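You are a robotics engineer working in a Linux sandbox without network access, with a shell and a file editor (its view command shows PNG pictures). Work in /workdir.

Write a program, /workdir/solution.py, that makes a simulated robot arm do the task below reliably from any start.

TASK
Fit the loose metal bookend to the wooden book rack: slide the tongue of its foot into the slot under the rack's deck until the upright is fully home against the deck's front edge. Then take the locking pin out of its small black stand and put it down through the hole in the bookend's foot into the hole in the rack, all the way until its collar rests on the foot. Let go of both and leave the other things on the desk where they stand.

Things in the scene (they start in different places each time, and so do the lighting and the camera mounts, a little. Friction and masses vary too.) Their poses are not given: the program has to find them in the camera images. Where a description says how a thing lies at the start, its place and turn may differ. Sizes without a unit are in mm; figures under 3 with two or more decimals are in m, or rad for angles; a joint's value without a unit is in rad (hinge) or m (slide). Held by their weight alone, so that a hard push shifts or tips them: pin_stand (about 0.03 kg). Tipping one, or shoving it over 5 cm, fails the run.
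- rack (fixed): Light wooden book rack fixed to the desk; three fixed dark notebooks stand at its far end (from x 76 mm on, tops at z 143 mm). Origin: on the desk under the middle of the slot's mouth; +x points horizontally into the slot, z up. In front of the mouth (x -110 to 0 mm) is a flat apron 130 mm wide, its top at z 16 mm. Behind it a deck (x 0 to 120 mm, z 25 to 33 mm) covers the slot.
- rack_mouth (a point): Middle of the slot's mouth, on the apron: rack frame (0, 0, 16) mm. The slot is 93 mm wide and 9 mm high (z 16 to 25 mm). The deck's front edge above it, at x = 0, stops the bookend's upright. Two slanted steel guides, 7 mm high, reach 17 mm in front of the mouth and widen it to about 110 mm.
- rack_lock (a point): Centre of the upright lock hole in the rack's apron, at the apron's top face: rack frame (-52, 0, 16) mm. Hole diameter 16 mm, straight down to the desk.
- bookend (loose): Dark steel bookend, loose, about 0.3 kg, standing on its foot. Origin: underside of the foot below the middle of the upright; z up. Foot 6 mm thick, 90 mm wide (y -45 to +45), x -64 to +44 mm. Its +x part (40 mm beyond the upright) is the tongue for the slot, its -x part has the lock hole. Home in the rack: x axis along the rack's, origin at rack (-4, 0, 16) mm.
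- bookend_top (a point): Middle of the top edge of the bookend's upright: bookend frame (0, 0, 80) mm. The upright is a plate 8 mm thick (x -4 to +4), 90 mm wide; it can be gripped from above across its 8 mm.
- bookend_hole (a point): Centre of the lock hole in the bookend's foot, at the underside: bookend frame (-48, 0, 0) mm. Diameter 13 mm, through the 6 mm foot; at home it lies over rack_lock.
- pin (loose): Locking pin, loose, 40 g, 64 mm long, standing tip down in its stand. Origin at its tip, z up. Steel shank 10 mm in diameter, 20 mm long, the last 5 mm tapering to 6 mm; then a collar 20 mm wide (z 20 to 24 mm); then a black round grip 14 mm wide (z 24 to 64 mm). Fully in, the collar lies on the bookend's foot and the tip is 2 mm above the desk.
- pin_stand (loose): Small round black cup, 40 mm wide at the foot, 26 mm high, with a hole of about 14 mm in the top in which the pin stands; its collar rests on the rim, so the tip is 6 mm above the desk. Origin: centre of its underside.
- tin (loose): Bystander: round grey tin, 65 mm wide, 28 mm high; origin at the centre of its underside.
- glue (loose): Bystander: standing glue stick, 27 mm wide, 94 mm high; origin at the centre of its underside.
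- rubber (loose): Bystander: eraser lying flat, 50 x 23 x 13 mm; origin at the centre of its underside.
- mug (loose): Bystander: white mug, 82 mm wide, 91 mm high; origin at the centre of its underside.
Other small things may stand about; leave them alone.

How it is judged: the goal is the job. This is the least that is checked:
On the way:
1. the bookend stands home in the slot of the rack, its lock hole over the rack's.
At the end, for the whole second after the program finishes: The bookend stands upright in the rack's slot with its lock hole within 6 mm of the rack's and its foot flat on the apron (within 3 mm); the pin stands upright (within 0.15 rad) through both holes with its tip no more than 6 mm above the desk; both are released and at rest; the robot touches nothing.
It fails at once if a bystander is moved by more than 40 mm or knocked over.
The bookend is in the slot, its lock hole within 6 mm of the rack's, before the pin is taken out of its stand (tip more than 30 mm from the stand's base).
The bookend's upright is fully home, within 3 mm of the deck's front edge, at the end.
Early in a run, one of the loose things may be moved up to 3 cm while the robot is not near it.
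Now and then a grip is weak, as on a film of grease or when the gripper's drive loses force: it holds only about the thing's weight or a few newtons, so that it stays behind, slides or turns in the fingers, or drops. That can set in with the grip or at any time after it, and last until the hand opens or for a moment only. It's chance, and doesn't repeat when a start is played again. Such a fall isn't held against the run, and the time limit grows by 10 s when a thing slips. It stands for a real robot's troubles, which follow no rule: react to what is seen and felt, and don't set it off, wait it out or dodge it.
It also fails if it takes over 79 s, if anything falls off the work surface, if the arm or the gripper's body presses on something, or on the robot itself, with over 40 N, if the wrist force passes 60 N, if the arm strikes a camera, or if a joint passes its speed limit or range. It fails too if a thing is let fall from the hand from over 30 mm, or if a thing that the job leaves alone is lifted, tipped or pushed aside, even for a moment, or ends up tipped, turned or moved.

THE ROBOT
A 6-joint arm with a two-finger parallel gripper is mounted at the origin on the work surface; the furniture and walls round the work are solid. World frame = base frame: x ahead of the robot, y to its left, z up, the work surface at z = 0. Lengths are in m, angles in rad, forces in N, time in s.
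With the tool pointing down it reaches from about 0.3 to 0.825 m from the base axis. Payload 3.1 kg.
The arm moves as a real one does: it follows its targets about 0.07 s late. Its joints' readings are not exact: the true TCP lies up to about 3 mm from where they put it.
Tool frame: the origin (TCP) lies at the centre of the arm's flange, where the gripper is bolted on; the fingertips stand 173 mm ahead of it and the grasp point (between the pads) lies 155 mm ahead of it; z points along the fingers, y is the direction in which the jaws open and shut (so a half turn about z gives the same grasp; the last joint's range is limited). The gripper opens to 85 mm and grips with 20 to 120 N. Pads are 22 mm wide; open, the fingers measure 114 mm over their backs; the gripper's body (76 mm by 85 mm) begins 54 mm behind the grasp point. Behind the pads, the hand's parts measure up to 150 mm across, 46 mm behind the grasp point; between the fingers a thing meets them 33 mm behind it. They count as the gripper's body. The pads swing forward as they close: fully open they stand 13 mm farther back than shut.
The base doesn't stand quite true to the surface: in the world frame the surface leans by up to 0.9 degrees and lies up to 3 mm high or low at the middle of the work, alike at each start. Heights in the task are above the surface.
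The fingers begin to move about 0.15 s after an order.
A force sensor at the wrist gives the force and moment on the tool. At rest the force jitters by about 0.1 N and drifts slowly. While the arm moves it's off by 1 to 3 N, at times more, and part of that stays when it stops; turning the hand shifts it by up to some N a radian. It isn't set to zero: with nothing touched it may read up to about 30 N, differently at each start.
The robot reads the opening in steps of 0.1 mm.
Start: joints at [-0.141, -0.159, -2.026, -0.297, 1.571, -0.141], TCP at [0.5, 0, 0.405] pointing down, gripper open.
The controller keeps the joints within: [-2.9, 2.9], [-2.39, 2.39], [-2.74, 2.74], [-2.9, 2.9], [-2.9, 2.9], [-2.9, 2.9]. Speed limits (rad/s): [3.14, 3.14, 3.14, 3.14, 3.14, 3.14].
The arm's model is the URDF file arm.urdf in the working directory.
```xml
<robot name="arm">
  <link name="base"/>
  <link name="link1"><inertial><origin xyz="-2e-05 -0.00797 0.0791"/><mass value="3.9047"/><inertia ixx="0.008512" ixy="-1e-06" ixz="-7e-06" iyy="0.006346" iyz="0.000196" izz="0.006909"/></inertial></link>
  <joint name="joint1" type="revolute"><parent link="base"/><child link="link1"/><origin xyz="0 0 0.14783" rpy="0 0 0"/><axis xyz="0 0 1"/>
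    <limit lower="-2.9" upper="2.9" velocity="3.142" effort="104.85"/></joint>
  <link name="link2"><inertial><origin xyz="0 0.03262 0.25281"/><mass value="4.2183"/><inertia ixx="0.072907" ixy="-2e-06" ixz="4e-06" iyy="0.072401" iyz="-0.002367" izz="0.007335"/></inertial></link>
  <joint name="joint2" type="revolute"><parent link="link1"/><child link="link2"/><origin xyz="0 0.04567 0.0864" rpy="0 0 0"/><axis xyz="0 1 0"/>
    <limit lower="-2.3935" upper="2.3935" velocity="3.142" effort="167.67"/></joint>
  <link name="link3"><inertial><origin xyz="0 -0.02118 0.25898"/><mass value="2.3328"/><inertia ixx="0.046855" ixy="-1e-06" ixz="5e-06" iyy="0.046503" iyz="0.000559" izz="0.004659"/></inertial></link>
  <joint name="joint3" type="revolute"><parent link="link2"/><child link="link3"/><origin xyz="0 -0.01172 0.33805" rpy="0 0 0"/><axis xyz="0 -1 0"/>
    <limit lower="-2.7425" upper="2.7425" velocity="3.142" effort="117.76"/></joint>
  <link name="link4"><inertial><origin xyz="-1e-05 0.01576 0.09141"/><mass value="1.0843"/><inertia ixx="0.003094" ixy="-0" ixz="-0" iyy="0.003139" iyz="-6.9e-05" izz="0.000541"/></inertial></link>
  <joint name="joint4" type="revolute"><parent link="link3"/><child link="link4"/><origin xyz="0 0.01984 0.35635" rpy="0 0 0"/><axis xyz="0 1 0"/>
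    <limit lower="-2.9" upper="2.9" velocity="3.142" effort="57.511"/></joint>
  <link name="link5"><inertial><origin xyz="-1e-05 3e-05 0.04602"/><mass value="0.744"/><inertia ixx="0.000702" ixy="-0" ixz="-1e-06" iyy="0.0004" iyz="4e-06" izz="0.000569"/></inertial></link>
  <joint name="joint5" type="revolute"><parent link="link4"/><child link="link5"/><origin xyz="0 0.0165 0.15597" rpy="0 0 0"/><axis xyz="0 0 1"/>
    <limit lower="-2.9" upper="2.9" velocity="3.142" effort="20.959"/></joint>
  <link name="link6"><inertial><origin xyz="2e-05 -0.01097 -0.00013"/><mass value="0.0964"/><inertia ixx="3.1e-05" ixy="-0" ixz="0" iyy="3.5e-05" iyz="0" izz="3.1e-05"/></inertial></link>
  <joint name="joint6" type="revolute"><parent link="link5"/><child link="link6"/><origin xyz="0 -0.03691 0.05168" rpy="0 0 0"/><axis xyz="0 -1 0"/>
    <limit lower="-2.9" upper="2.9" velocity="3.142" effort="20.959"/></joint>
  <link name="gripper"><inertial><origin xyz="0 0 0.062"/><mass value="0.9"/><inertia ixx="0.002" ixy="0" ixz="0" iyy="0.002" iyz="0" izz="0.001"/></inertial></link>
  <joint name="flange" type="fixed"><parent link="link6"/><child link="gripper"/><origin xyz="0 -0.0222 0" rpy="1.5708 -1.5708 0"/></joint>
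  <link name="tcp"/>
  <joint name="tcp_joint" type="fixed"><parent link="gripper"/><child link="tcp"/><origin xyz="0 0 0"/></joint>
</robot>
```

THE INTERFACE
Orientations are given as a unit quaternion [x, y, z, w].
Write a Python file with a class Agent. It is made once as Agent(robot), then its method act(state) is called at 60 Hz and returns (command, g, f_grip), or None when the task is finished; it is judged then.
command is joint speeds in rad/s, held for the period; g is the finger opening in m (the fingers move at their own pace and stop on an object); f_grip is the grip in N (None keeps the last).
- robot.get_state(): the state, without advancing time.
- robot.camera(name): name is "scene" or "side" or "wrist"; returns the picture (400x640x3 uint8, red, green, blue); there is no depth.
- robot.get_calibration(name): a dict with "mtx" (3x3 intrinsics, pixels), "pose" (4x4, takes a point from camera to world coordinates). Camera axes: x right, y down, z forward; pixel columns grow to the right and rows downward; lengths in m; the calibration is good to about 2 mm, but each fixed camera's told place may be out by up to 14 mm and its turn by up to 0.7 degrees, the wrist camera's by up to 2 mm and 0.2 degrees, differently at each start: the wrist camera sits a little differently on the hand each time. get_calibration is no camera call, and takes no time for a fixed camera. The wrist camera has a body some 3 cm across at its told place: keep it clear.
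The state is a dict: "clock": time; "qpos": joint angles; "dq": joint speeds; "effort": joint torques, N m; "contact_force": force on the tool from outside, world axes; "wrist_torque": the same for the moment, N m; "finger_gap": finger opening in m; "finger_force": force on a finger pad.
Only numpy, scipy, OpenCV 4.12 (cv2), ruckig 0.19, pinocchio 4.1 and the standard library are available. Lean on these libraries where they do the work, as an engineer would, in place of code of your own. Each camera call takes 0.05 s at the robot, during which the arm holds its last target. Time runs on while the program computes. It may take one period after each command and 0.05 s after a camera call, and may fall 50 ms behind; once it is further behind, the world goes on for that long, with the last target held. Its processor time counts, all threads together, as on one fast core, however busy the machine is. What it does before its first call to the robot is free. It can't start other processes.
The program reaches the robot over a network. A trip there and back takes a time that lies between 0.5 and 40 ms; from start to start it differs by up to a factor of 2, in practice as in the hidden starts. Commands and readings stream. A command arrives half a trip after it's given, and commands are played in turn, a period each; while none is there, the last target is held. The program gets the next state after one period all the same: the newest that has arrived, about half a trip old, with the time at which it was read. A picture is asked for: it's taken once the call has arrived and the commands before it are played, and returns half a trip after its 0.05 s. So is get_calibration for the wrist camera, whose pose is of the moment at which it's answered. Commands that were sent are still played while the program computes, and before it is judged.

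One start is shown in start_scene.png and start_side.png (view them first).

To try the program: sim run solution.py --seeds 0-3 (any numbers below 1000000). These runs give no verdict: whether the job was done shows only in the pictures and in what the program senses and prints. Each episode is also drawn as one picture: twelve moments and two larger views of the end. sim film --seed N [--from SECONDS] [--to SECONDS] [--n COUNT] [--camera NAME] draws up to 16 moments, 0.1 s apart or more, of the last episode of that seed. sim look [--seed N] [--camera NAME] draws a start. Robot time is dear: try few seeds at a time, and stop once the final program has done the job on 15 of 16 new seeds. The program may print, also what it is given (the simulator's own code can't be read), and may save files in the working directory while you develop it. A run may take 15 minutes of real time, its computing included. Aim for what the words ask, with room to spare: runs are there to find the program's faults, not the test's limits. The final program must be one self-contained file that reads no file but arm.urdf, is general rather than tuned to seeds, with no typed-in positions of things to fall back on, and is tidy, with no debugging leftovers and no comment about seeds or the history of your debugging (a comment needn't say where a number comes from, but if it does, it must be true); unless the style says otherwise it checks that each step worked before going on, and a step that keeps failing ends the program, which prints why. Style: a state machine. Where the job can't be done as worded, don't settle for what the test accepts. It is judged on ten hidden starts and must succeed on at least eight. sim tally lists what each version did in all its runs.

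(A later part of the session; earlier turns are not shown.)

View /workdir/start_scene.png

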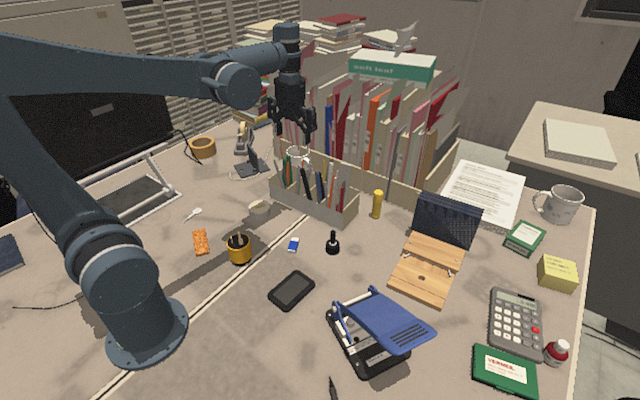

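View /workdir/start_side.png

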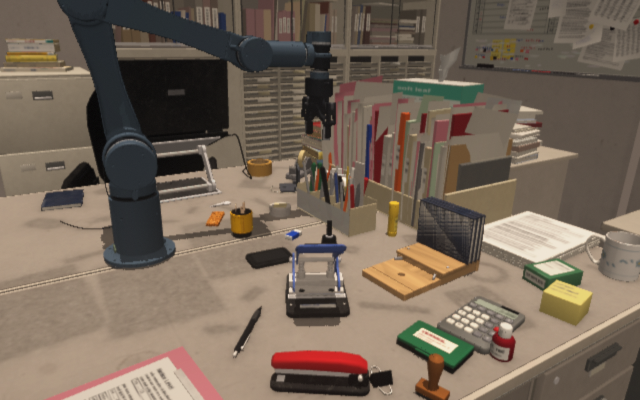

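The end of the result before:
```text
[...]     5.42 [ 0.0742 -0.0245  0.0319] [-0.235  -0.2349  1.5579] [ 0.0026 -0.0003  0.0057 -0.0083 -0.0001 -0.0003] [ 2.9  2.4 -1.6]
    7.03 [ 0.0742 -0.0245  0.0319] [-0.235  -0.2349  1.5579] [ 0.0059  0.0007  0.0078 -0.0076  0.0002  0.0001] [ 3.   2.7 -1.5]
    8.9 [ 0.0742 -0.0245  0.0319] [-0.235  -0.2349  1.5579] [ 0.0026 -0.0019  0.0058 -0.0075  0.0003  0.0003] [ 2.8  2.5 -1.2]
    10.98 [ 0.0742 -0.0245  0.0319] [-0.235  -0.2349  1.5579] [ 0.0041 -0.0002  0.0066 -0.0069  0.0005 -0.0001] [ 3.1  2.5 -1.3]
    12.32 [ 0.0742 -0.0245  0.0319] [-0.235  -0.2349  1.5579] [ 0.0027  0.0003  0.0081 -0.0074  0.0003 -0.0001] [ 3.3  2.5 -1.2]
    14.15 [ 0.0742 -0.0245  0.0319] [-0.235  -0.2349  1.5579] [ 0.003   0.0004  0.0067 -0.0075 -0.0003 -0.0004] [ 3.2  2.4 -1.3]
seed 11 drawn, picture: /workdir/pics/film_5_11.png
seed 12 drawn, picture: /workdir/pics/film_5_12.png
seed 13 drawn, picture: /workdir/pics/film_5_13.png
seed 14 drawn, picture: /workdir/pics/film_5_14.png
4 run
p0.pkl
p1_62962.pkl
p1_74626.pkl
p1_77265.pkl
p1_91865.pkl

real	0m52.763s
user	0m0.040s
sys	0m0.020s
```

```bash
cd /workdir; python -c "import matplotlib" ; cat > t1.py <<'E'
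import pickle,numpy as np,cv2,glob
np.set_printoptions(precision=2,suppress=True,linewidth=200)
fs=sorted(glob.glob('d/p1_*'))
F,V,L=pickle.load(open(fs[0],'rb'))
for st,q in L[:200:3]:print(round(st['clock'],3),(st['qpos']-q)*1e3,st['dq'],st['contact_force'])
for k,f in enumerate(fs):
    F,V,L=pickle.load(open(f,'rb'));print(V[0][1]['mtx'].ravel(),L[0][0]['qpos']*1e3)
    I=[v[0][...,::-1] for v in V]
    cv2.imwrite(f'z{k}.png',np.vstack([np.hstack(I[i:i+3]) for i in (0,3,6)]))
E
python t1.py
```

View /workdir/z0.png

View /workdir/z1.png

```text
0.0 [ 0.    0.05 -0.02 -0.06  0.    0.  ] [ 0.  0.  0. -0. -0.  0.] [ 1.97  6.06 -1.55]
0.175 [ 0.09  2.46 -1.16 -3.55 -0.    0.13] [ 0. -0. -0.  0. -0.  0.] [ 1.91  6.02 -1.51]
0.225 [  0.45  11.25  -5.65 -16.45   0.01   0.62] [-0.   -0.02 -0.    0.   -0.   -0.  ] [ 2.21  6.01 -2.03]
0.275 [  0.87  24.88 -14.41 -38.14   0.03   1.58] [-0.01 -0.14  0.01  0.2  -0.   -0.  ] [ 2.63  6.23 -2.26]
0.325 [  1.04  38.96 -24.96 -58.74   0.03   2.99] [-0.03 -0.27  0.13  0.42  0.   -0.  ] [ 2.65  5.93 -4.03]
0.375 [  1.62  48.66 -34.62 -76.44  -2.04   4.74] [ 0.02 -0.42  0.25  0.63 -0.13 -0.  ] [ 3.39  5.9  -3.71]
0.425 [  3.44  51.61 -42.29 -87.61  -2.07   5.53] [ 0.   -0.52  0.35  0.8  -0.01 -0.04] [ 3.06  6.41 -2.92]
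0.475 [  4.19  48.06 -46.27 -90.09  -2.17   5.68] [-0.02 -0.55  0.44  0.89 -0.   -0.03] [ 1.69  5.28 -1.89]
0.525 [  4.45  39.51 -45.08 -83.52  -2.17   5.47] [-0.02 -0.52  0.48  0.89  0.01 -0.04] [ 0.79  5.69 -1.31]
0.575 [  4.28  28.22 -38.23 -69.22  -2.19   4.91] [-0.02 -0.43  0.46  0.79 -0.   -0.03] [ 0.56  6.25 -1.28]
0.625 [  3.83  16.48 -26.99 -50.03  -2.21   4.11] [-0.02 -0.31  0.38  0.62  0.   -0.03] [0.9  6.58 0.51]
0.675 [  3.25   6.26 -14.46 -30.22  -2.21   3.25] [-0.01 -0.19  0.26  0.4  -0.   -0.02] [ 1.08  6.49 -0.2 ]
0.725 [  2.79  -0.42  -5.13 -15.52  -2.21   2.48] [-0.   -0.08  0.13  0.21  0.   -0.02] [ 1.37  6.36 -0.27]
0.775 [ 2.61 -2.31 -1.06 -9.01 -2.21  1.81] [-0.01 -0.    0.04  0.07  0.   -0.01] [ 1.63  6.34 -0.83]
0.825 [ 2.49 -1.89 -0.1  -6.71 -2.21  1.4 ] [ 0.    0.    0.    0.03  0.   -0.01] [ 1.65  6.1  -1.78]
0.875 [ 2.55 -1.97  0.49 -6.15 -2.19  1.12] [ 0.    0.    0.02  0.   -0.   -0.  ] [ 1.9   6.3  -1.88]
0.925 [ 2.48 -2.04  1.83 -6.21 -2.22  0.9 ] [ 0.    0.    0.03  0.    0.   -0.01] [ 1.73  5.89 -1.42]
0.975 [ 2.54 -2.03  2.91 -6.2  -2.2   0.73] [-0.    0.    0.02  0.   -0.   -0.  ] [ 1.65  6.33 -1.55]
1.025 [ 2.52 -2.02  3.74 -6.19 -1.4   0.59] [ 0.   -0.    0.01 -0.    0.01 -0.  ] [ 1.48  6.37 -1.79]
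1.15 [ 2.75 -2.02  5.15 -6.19 -0.77  0.39] [-0.   -0.    0.01  0.    0.01 -0.  ] [ 1.69  6.29 -1.69]
1.2 [ 5.83 -2.02  5.5  -6.19 -0.63  0.79] [ 0.  0.  0. -0.  0. -0.] [ 1.56  6.19 -1.63]
1.25 [14.82 -2.15  5.7  -6.15 -0.41  1.98] [-0.01 -0.    0.01 -0.    0.   -0.01] [ 1.63  6.46 -1.95]
1.3 [30.8  -2.68  5.56 -5.99 -0.3   3.84] [-0.04 -0.    0.    0.    0.   -0.02] [ 1.63  6.57 -1.57]
1.35 [53.79 -4.43  4.61 -5.42  1.83  6.02] [-0.19 -0.02 -0.    0.    0.41 -0.05] [ 1.74  7.64 -1.91]
1.4 [69.25 -7.91  2.9  -4.41  6.29  8.17] [-0.51  0.04  0.04 -0.   -0.12 -0.07] [ 2.13  5.91 -1.52]
1.45 [ 84.72 -12.91  -0.82  -2.08   7.25   9.74] [-0.63  0.06  0.03  0.    0.19 -0.09] [ 2.01  7.17 -1.11]
1.5 [ 97.73 -20.39  -6.14   1.33   7.45  10.29] [-0.82  0.12  0.09 -0.    0.04 -0.1 ] [ 2.19  8.92 -1.36]
1.55 [106.86 -29.65 -13.     5.43   7.34   9.48] [-0.92  0.21  0.14 -0.04 -0.02 -0.11] [ 0.81  8.38 -1.38]
1.6 [111.3  -39.69 -20.87   7.81   7.22   7.23] [-1.03  0.31  0.22 -0.09 -0.   -0.09] [ 0.45  5.35 -2.42]
1.65 [110.93 -49.25 -28.71   9.32   7.21   3.79] [-1.07  0.42  0.31 -0.11 -0.   -0.07] [ 1.4   6.01 -0.83]
1.7 [106.02 -56.75 -35.72   9.85   7.15  -0.29] [-1.05  0.52  0.39 -0.12  0.   -0.03] [ 1.81  5.59 -1.09]
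1.75 [ 97.37 -60.97 -40.79   9.29   7.12  -4.44] [-1.    0.6   0.46 -0.12 -0.    0.  ] [ 0.13  5.59 -1.79]
1.8 [ 85.03 -61.21 -42.93   7.76   7.12  -9.52] [-0.95  0.64  0.51 -0.12 -0.    0.  ] [ 1.99  6.63 -1.52]
1.85 [ 68.11 -57.31 -41.55   5.66   7.14 -14.01] [-0.91  0.63  0.52 -0.1  -0.    0.11] [ 2.31  5.49 -1.54]
1.9 [ 48.92 -49.43 -36.44   3.27  -2.71 -14.23] [-0.68  0.59  0.5  -0.08 -0.23  0.1 ] [-4.33 -3.17 -1.74]
1.95 [ 37.21 -39.25 -28.8    1.63   1.59 -13.17] [-0.49  0.5   0.44 -0.05  0.15  0.1 ] [ 2.13  7.5  -1.27]
2.0 [ 24.26 -27.66 -18.87  -0.03  -0.71 -11.09] [-0.38  0.39  0.35 -0.04 -0.27  0.08] [ 2.63  5.25 -1.72]
2.05 [ 13.33 -16.39  -8.9   -1.09  -0.67  -8.5 ] [-0.22  0.27  0.24 -0.03 -0.08  0.08] [ 3.12  5.54 -1.24]
2.1 [ 5.74 -7.44 -0.72 -2.42 -0.77 -5.5 ] [-0.13  0.15  0.14 -0.03 -0.    0.05] [ 2.63  4.95 -1.74]
2.15 [ 1.97 -2.59  4.1  -3.65 -0.66 -3.53] [-0.03  0.05  0.06 -0.02  0.01  0.03] [ 1.88  5.48 -1.62]
2.2 [ 1.66 -1.26  5.84 -4.47 -0.56 -2.51] [ 0.01  0.01  0.02 -0.02  0.    0.01] [ 1.9   6.29 -1.46]
2.25 [ 1.8  -1.19  6.38 -5.12 -0.54 -1.92] [-0.01 -0.    0.   -0.01  0.    0.01] [ 1.86  6.64 -1.6 ]
2.3 [ 1.68 -1.16  6.54 -5.63 -0.57 -1.53] [ 0.01 -0.   -0.   -0.01  0.    0.  ] [ 1.59  6.13 -1.54]
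2.35 [ 1.8  -1.16  6.51 -5.92 -0.54 -1.23] [-0.    0.   -0.   -0.01  0.    0.01] [ 1.75  6.44 -1.62]
2.4 [ 1.68 -1.16  6.53 -6.26 -0.57 -1.  ] [-0.  0.  0. -0. -0.  0.] [ 1.54  6.29 -1.4 ]
2.45 [ 1.79 -1.17  6.52 -6.5  -0.53 -0.81] [-0. -0.  0. -0. -0. -0.] [ 1.58  6.45 -1.54]
2.583 [ 2.23 -0.87  7.91 -5.22 -0.57  2.88] [-0.    0.01 -0.    0.   -0.    0.  ] [ 1.54  6.34 -1.48]
2.633 [ 5.59 -2.49 16.32  4.98 -0.55 22.87] [ 0.01  0.   -0.01 -0.04 -0.   -0.  ] [ 1.25  6.86 -2.1 ]
2.683 [12.84 -6.43 34.68 23.41 -0.54 61.82] [-0.    0.02  0.   -0.17  0.01 -0.33] [ 1.5   6.98 -2.49]
2.733 [ 23.1  -14.17  57.29  44.39   0.15 105.41] [-0.03  0.04 -0.21 -0.42 -0.   -0.73] [1.48 6.92 1.28]
2.783 [ 35.65 -23.28  73.43  65.09   0.15 146.23] [-0.04  0.15 -0.46 -0.62  0.   -1.2 ] [0.93 6.35 0.65]
2.833 [ 45.29 -32.11  79.85  81.83   9.23 175.34] [-0.24  0.25 -0.62 -0.84 -0.26 -1.61] [ 6.52 13.41 -0.72]
2.883 [ 44.92 -39.04  78.23  88.94   6.16 187.11] [-0.34  0.35 -0.67 -0.99 -0.1  -1.87] [ 0.82  5.95 -1.52]
2.933 [ 42.04 -41.97  69.67  85.81   3.46 179.37] [-0.33  0.42 -0.65 -1.02 -0.   -1.94] [ 0.66  4.67 -1.76]
2.983 [ 36.26 -38.85  56.91  72.88   3.49 153.48] [-0.33  0.45 -0.56 -0.95 -0.   -1.81] [ 1.55  5.82 -2.75]
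3.033 [ 26.66 -29.74  42.81  52.64   3.51 114.3 ] [-0.33  0.42 -0.42 -0.79  0.   -1.49] [ 2.23  5.86 -4.03]
3.083 [ 13.78 -17.06  29.95  29.4    0.75  70.15] [-0.24  0.32 -0.27 -0.56 -0.31 -1.05] [ 0.51  4.44 -3.49]
3.133 [ 8.4  -5.5  20.36  9.6   1.34 32.79] [-0.02  0.17 -0.14 -0.31 -0.05 -0.58] [ 1.85  5.56 -3.69]
3.183 [ 6.32  0.03 16.04 -1.03  2.14 13.21] [-0.05  0.06 -0.04 -0.14  0.01 -0.24] [ 1.71  5.77 -2.62]
3.233 [ 4.7   0.83 14.9  -5.64  1.32  5.75] [ 0.   -0.01 -0.01 -0.06 -0.04 -0.09] [ 1.63  5.73 -1.78]
3.283 [ 5.21  0.53 14.21 -7.44  1.42  3.11] [ 0.01  0.   -0.02 -0.02  0.   -0.03] [ 1.74  6.13 -0.9 ]
3.333 [ 4.93  0.74 12.77 -7.57  1.44  2.05] [-0.01 -0.   -0.03  0.    0.   -0.01] [ 1.75  6.3  -1.6 ]
3.383 [ 4.78  0.75 11.34 -7.56  1.42  1.52] [ 0.   -0.   -0.02 -0.    0.   -0.01] [ 1.82  6.31 -1.82]
3.433 [ 4.49  0.7  10.41 -7.6   1.41  1.2 ] [-0.01  0.   -0.02  0.   -0.   -0.  ] [ 1.78  6.17 -1.54]
3.483 [ 4.11  0.73  9.53 -7.57  1.4   0.94] [-0.    0.   -0.01  0.    0.   -0.  ] [ 1.58  6.12 -1.66]
3.617 [ 3.43  0.63  7.99 -7.58  1.4  -1.01] [-0.    0.   -0.01  0.   -0.   -0.  ] [ 1.72  6.35 -1.59]
3.667 [ 3.07  0.27  7.3  -7.61  1.41 -7.42] [-0.01  0.   -0.01  0.   -0.   -0.  ] [ 1.79  6.25 -1.38]
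[434.22   0.   324.31   0.   434.22 201.94   0.     0.     1.  ] [ -143.97  -158.49 -2032.88  -289.3   1570.73  -141.  ]
[434.22   0.   324.31   0.   434.22 201.94   0.     0.     1.  ] [ -143.97  -158.49 -2032.89  -289.3   1570.74  -141.  ]
[434.22   0.   324.31   0.   434.22 201.94   0.     0.     1.  ] [ -143.97  -158.49 -2032.88  -289.3   1570.73  -141.  ]
[434.22   0.   324.31   0.   434.22 201.94   0.     0.     1.  ] [ -143.97  -158.49 -2032.89  -289.3   1570.73  -141.  ]
Traceback (most recent call last):
  File "<string>", line 1, in <module>
    import matplotlib
ModuleNotFoundError: No module named 'matplotlib'
```

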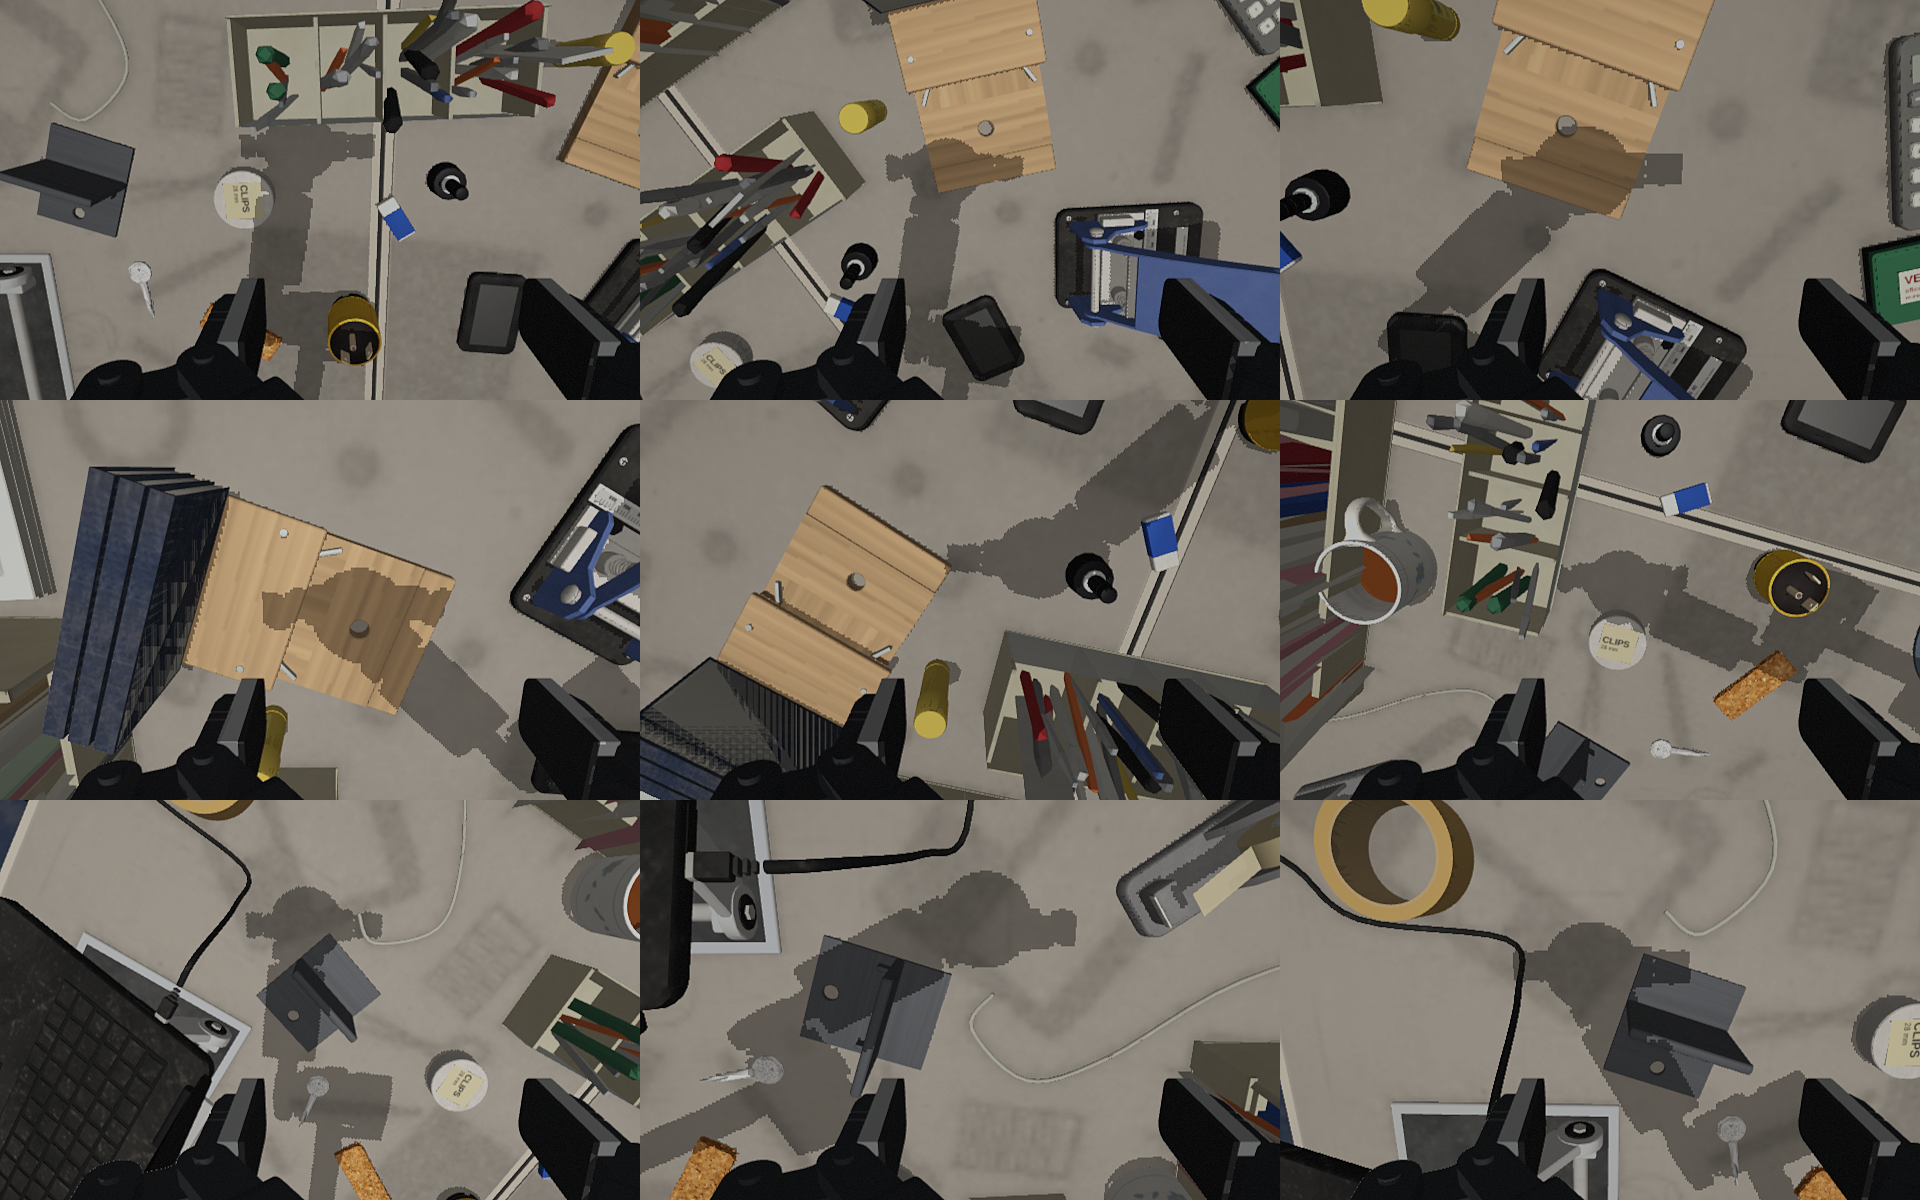

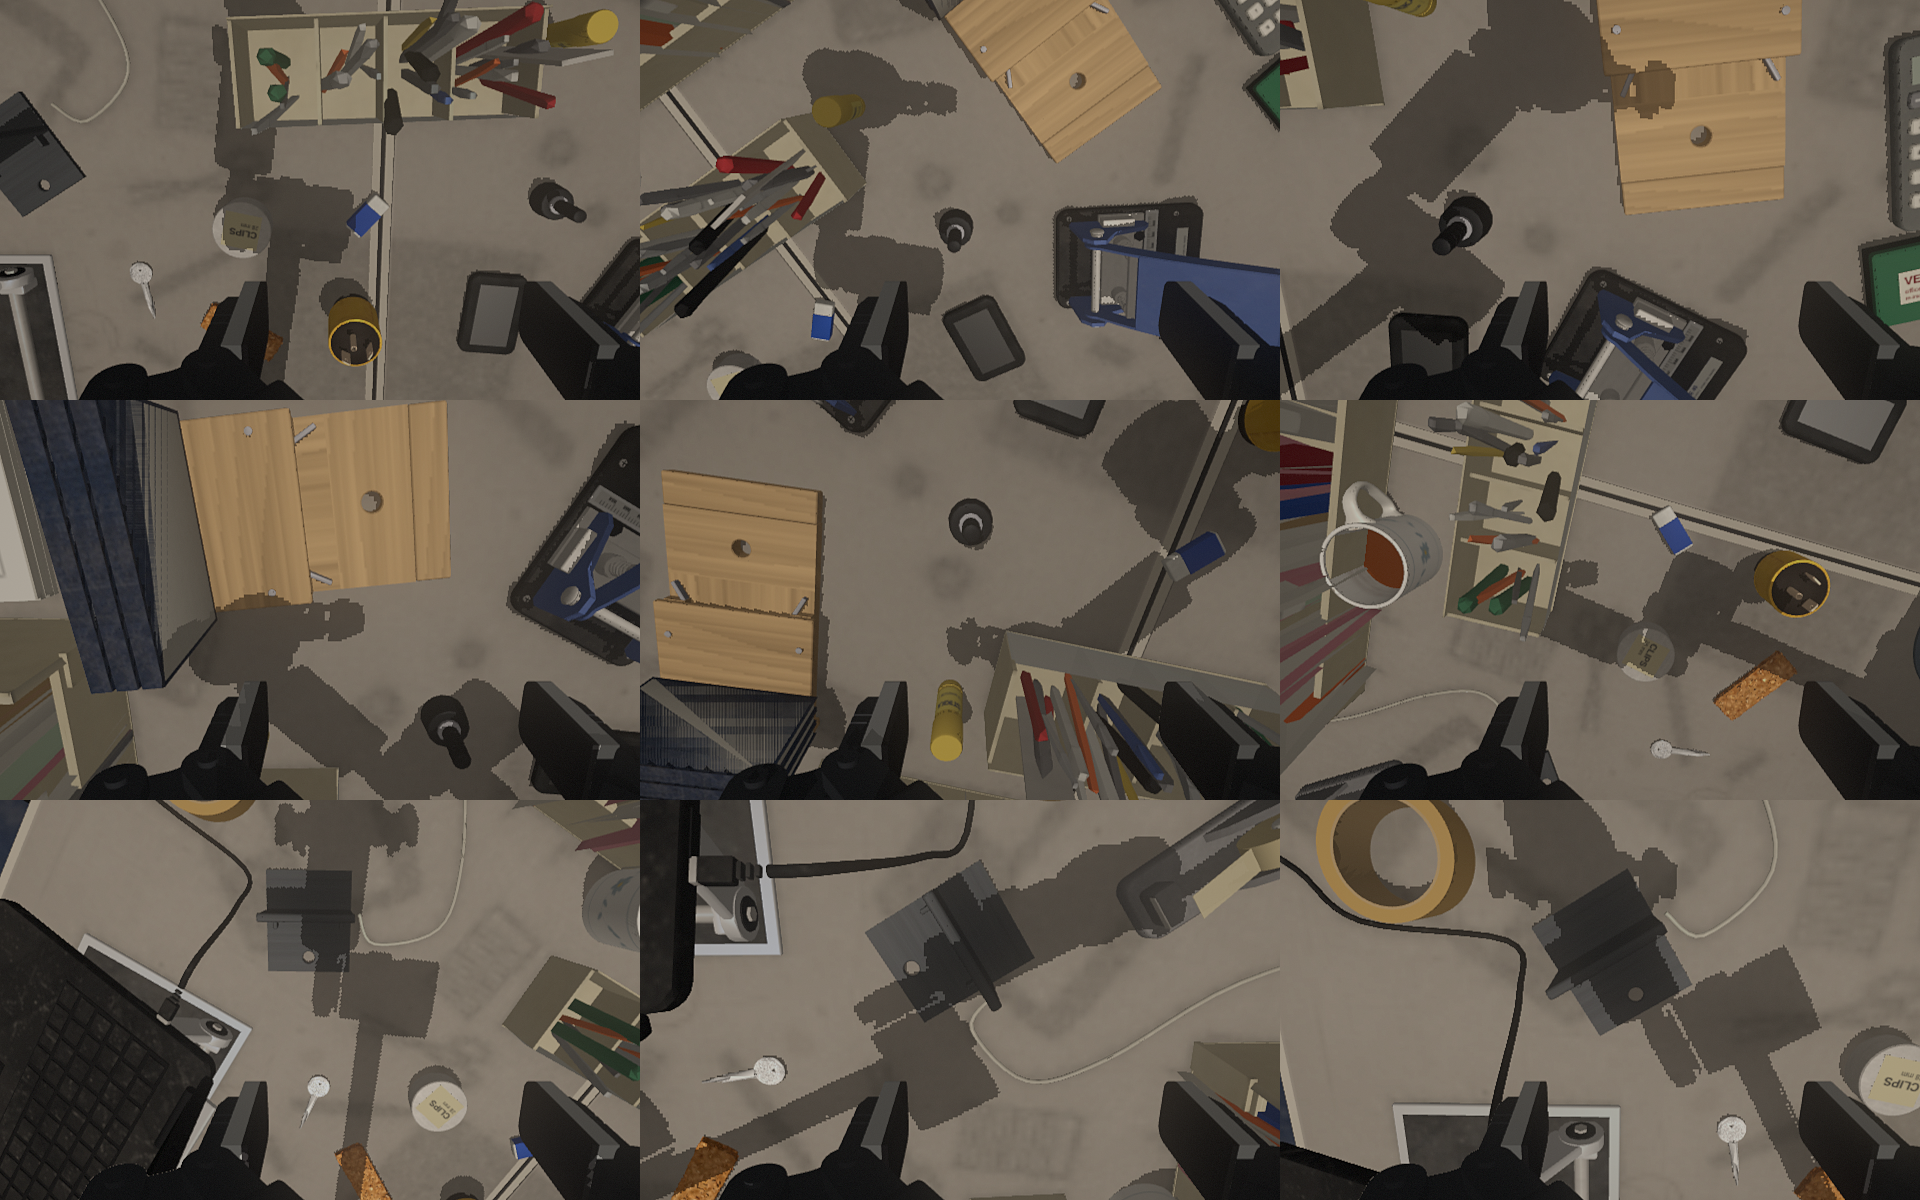

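```bash
cd /workdir; cat > t2.py <<'E'
import pickle,numpy as np,cv2,glob
fs=sorted(glob.glob('d/p1_*'))
R=[];Z=[]
for k,f in enumerate(fs):
    F,V,L=pickle.load(open(f,'rb'))
    row=[]
    for i in (1,6,7):
        im=cv2.GaussianBlur(V[i][0].astype(np.float32),(0,0),.8)
        c=np.log((im[...,0]+4)/(im[...,2]+4));print(np.median(c),np.median(im,(0,1)))
        row.append(cv2.applyColorMap(np.clip((c-np.median(c))*400+128,0,255).astype(np.uint8),cv2.COLORMAP_TURBO))
    R.append(np.hstack(row))
    if k<2:
        cr=[[(7,235,205,80),(8,400,225,80),(4,450,178,32),(2,35,195,32)],[(7,310,140,80),(8,335,150,80),(3,447,330,40),(2,182,222,32)]][k]
        Z.append(np.hstack([cv2.resize((255*(V[i][0][y-r:y+r,x-r:x+r,::-1]/255)**.6).astype(np.uint8),(480,480),interpolation=cv2.INTER_CUBIC) for i,x,y,r in cr]))
cv2.imwrite('z.png',np.vstack(R));cv2.imwrite('z2.png',np.vstack(Z))
E
python t2.py
```

View /workdir/z.png

View /workdir/z2.png

```text
0.120969065 [133.55334  127.014366 113.114944]
0.11379482 [134.30125 127.8864  118.42728]
0.117375955 [131.11676 124.65173 115.63789]
0.19010065 [116.789536 107.34496   92.836235]
0.18344381 [116.388985 107.23479   95.11737 ]
0.1838339 [119.34748 110.08032  98.15538]
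0.13668501 [126.787674 119.966675 108.66894 ]
0.12831466 [129.51706 122.62842 111.87175]
0.13245487 [125.99853 119.3771  109.54208]
0.16824526 [124.90849 115.08122 103.92628]
0.16175319 [124.012924 114.8561   104.391235]
0.16720773 [120.70087 111.53972 101.46111]
```

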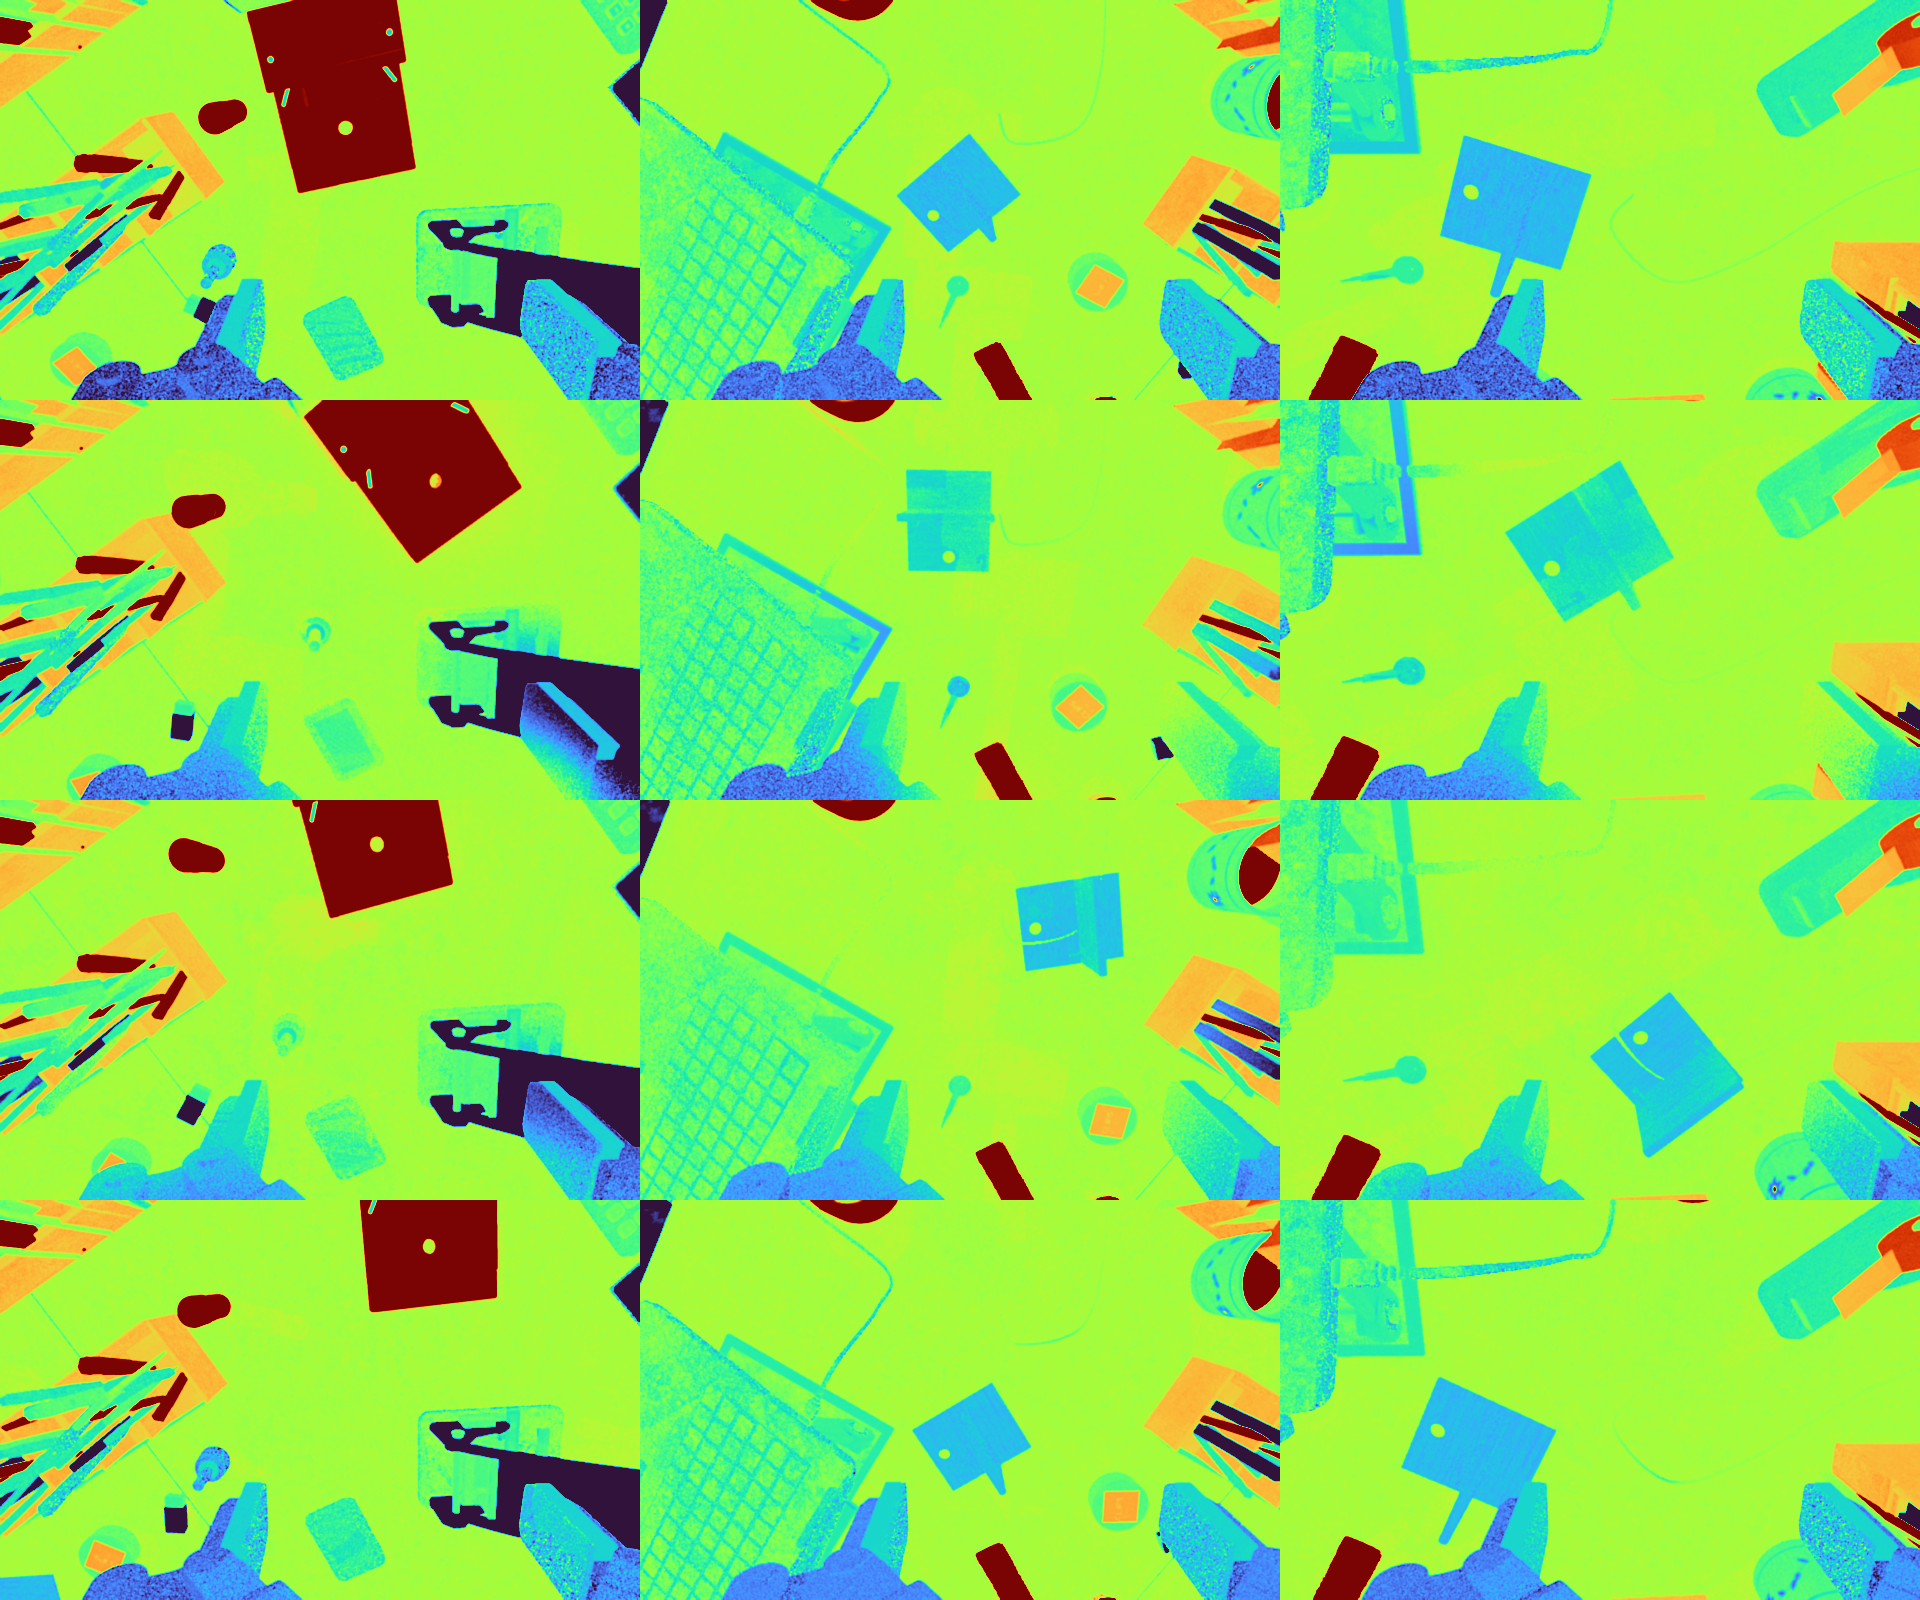

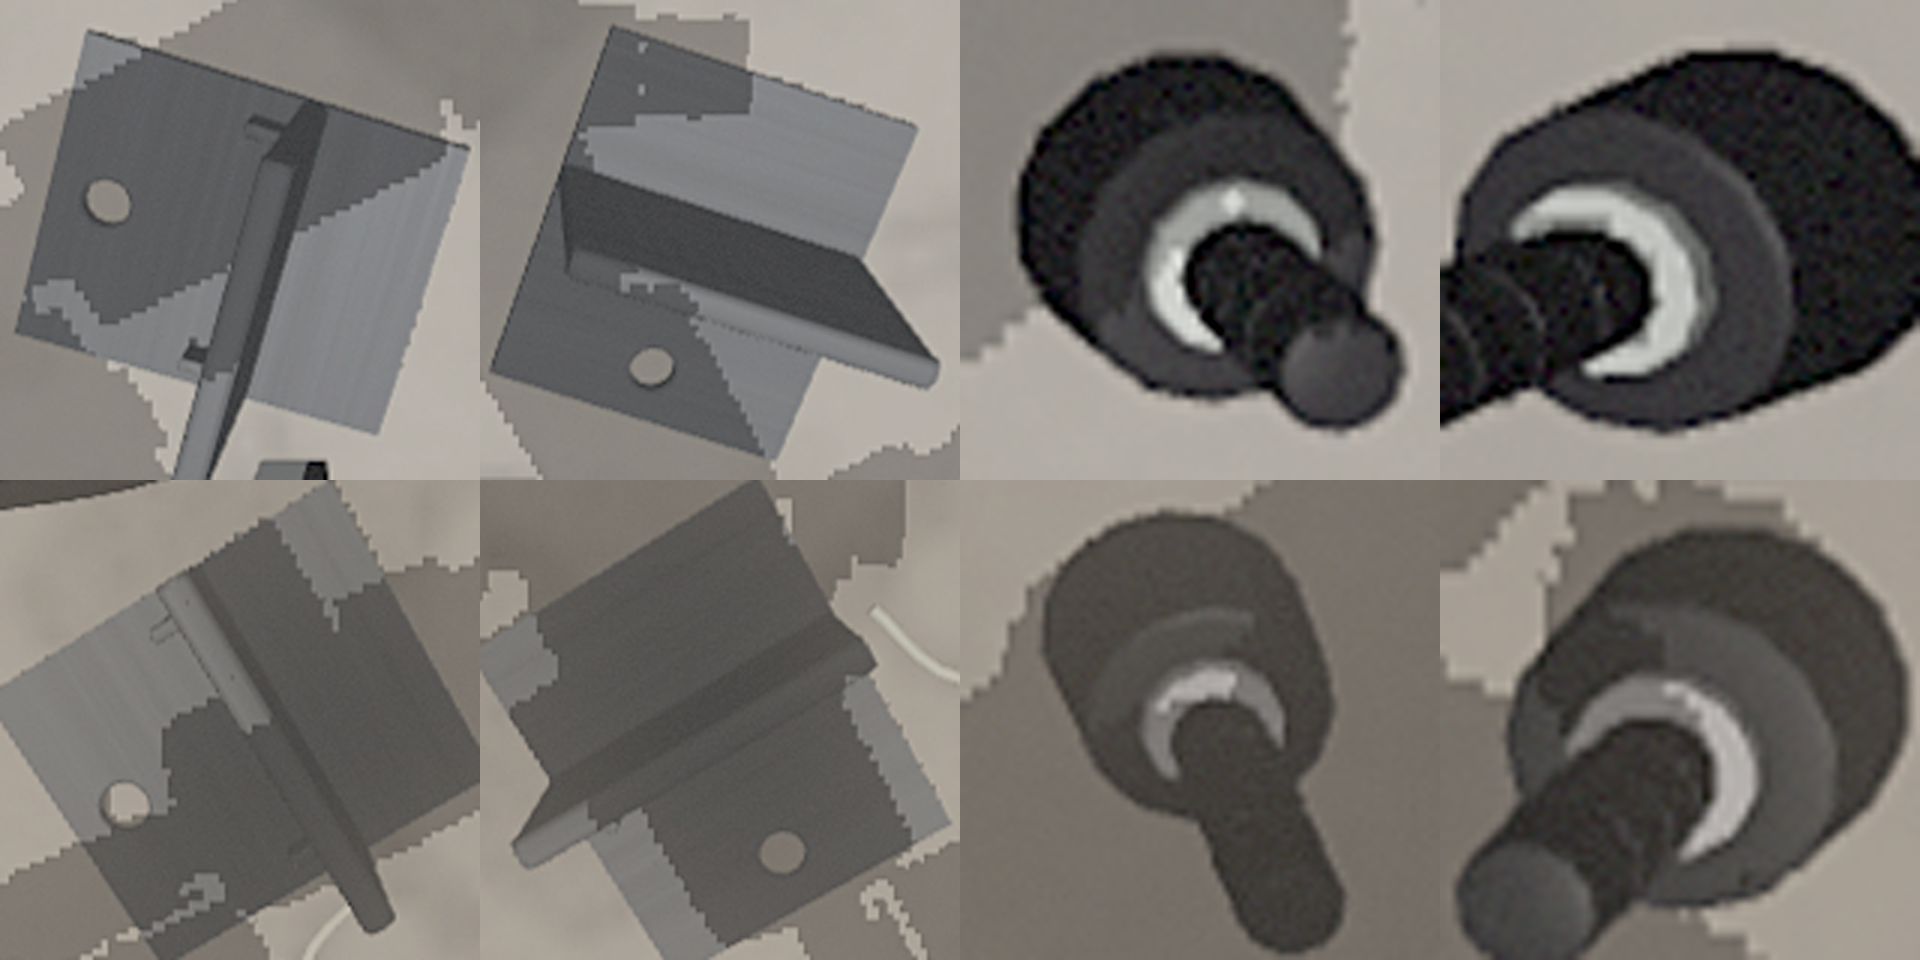

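```bash
cd /workdir; cat > t3.py <<'E'
import pickle,numpy as np,cv2,glob
np.set_printoptions(precision=4,suppress=True)
fs=sorted(glob.glob('d/p1_*'))
F,V,L=pickle.load(open(fs[0],'rb'));D=pickle.load(open('d/p0.pkl','rb'))
def ray(u,v,n=None):
    if n:c=D[n][1]
    else:c=V[int(v//400*3+u//640)][1];u%=640;v%=400
    T=c['pose'];d=T[:3,:3]@np.linalg.solve(c['mtx'],[u,v,1]);return T[:3,3],d/np.linalg.norm(d)
def tri(*obs):
    A=0;b=0
    for ob in obs:
        o,d=ray(*ob);P=np.eye(3)-np.outer(d,d);A=A+P;b=b+P@o
    p=np.linalg.solve(A,b);return p,round(1e3*np.linalg.norm(P@(p-o)),1)
print('blackpen',tri((393,123),(681,310),(1546,508)))
print('red1',tri((551,101),(797,213)),'red2',tri((535,10),(722,162)))
print('greypen',tri((255,127),(1524,634)),'green',tri((275,92),(1497,607)),tri((265,53),(1463,603)))
print('org corner',tri((228,17),(1443,613)),tri((238,126),(1545,632)))
print('cup',tri((354,348),(1797,595)),tri((354,339),(1799,587)))
print('punch',tri((1092,232),(1622,322)),tri((392,282,'scene'),(343,247,'side')),tri((440,328,'scene'),(343,252,'side')),tri((403,350,'scene'),(295,254,'side')))
print('stand corner',tri((250,1028),(780,952),(1618,1106)))
print('laptop',tri((178,127,'scene'),(222,132,'side')),tri((158,50,'scene'),(218,60,'side')))
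print('cam',[v[1]['pose'][:3,3] for v in V])
for z in (.03,.06,.1):
  for p in [(215,1060),(0,897),(690,1000),(690,802)]:
    o,d=ray(*p);print(z,p,o+d*(z-o[2])/d[2])
cv2.imwrite('z.png',np.vstack([cv2.resize(D['scene'][0][30:250,0:300,::-1],None,fx=4,fy=4),cv2.resize(D['side'][0][40:230,30:330,::-1],None,fx=4,fy=4)]))
E
python t3.py
```

View /workdir/z.png

```text
blackpen (array([ 0.5009, -0.0257,  0.1591]), np.float64(1.5))
red1 (array([ 0.5156, -0.1464,  0.1386]), np.float64(0.0)) red2 (array([ 0.5789, -0.124 ,  0.142 ]), np.float64(0.5))
greypen (array([0.4968, 0.0762, 0.1476]), np.float64(0.2)) green (array([0.5224, 0.0605, 0.1463]), np.float64(0.5)) (array([0.5501, 0.0672, 0.1409]), np.float64(1.1))
org corner (array([0.5807, 0.1035, 0.0864]), np.float64(1.2)) (array([0.4863, 0.1074, 0.0545]), np.float64(0.6))
cup (array([ 0.2745, -0.0062,  0.1007]), np.float64(1.2)) (array([ 0.2562, -0.0088,  0.0598]), np.float64(0.1))
punch (array([ 0.3502, -0.3494,  0.0857]), np.float64(1.8)) (array([ 0.3399, -0.3783,  0.0956]), np.float64(0.6)) (array([ 0.2528, -0.4998,  0.162 ]), np.float64(6.4)) (array([ 0.176 , -0.4711,  0.172 ]), np.float64(9.2))
stand corner (array([0.333 , 0.3453, 0.0052]), np.float64(1.5))
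laptop (array([0.3909, 0.3865, 0.2105]), np.float64(22.1)) (array([0.3939, 0.3671, 0.4417]), np.float64(22.9))
cam [array([0.5347, 0.0257, 0.474 ]), array([ 0.5375, -0.3176,  0.4747]), array([ 0.5174, -0.3354,  0.3545]), array([ 0.5071, -0.4343,  0.3541]), array([ 0.3569, -0.2406,  0.3932]), array([ 0.4642, -0.0639,  0.4745]), array([0.5201, 0.3624, 0.4744]), array([0.4766, 0.4067, 0.354 ]), array([0.5351, 0.3572, 0.3541])]
0.03 (215, 1060) [0.2885 0.3612 0.03  ]
0.03 (0, 897) [0.3322 0.6251 0.03  ]
0.03 (690, 1000) [0.2696 0.3112 0.03  ]
0.03 (690, 802) [0.2946 0.4514 0.03  ]
0.06 (215, 1060) [0.3041 0.3612 0.06  ]
0.06 (0, 897) [0.3449 0.6073 0.06  ]
0.06 (690, 1000) [0.2888 0.32   0.06  ]
0.06 (690, 802) [0.3114 0.4473 0.06  ]
0.1 (215, 1060) [0.325  0.3613 0.1   ]
0.1 (0, 897) [0.3618 0.5837 0.1   ]
0.1 (690, 1000) [0.3143 0.3318 0.1   ]
0.1 (690, 802) [0.3339 0.4417 0.1   ]
```

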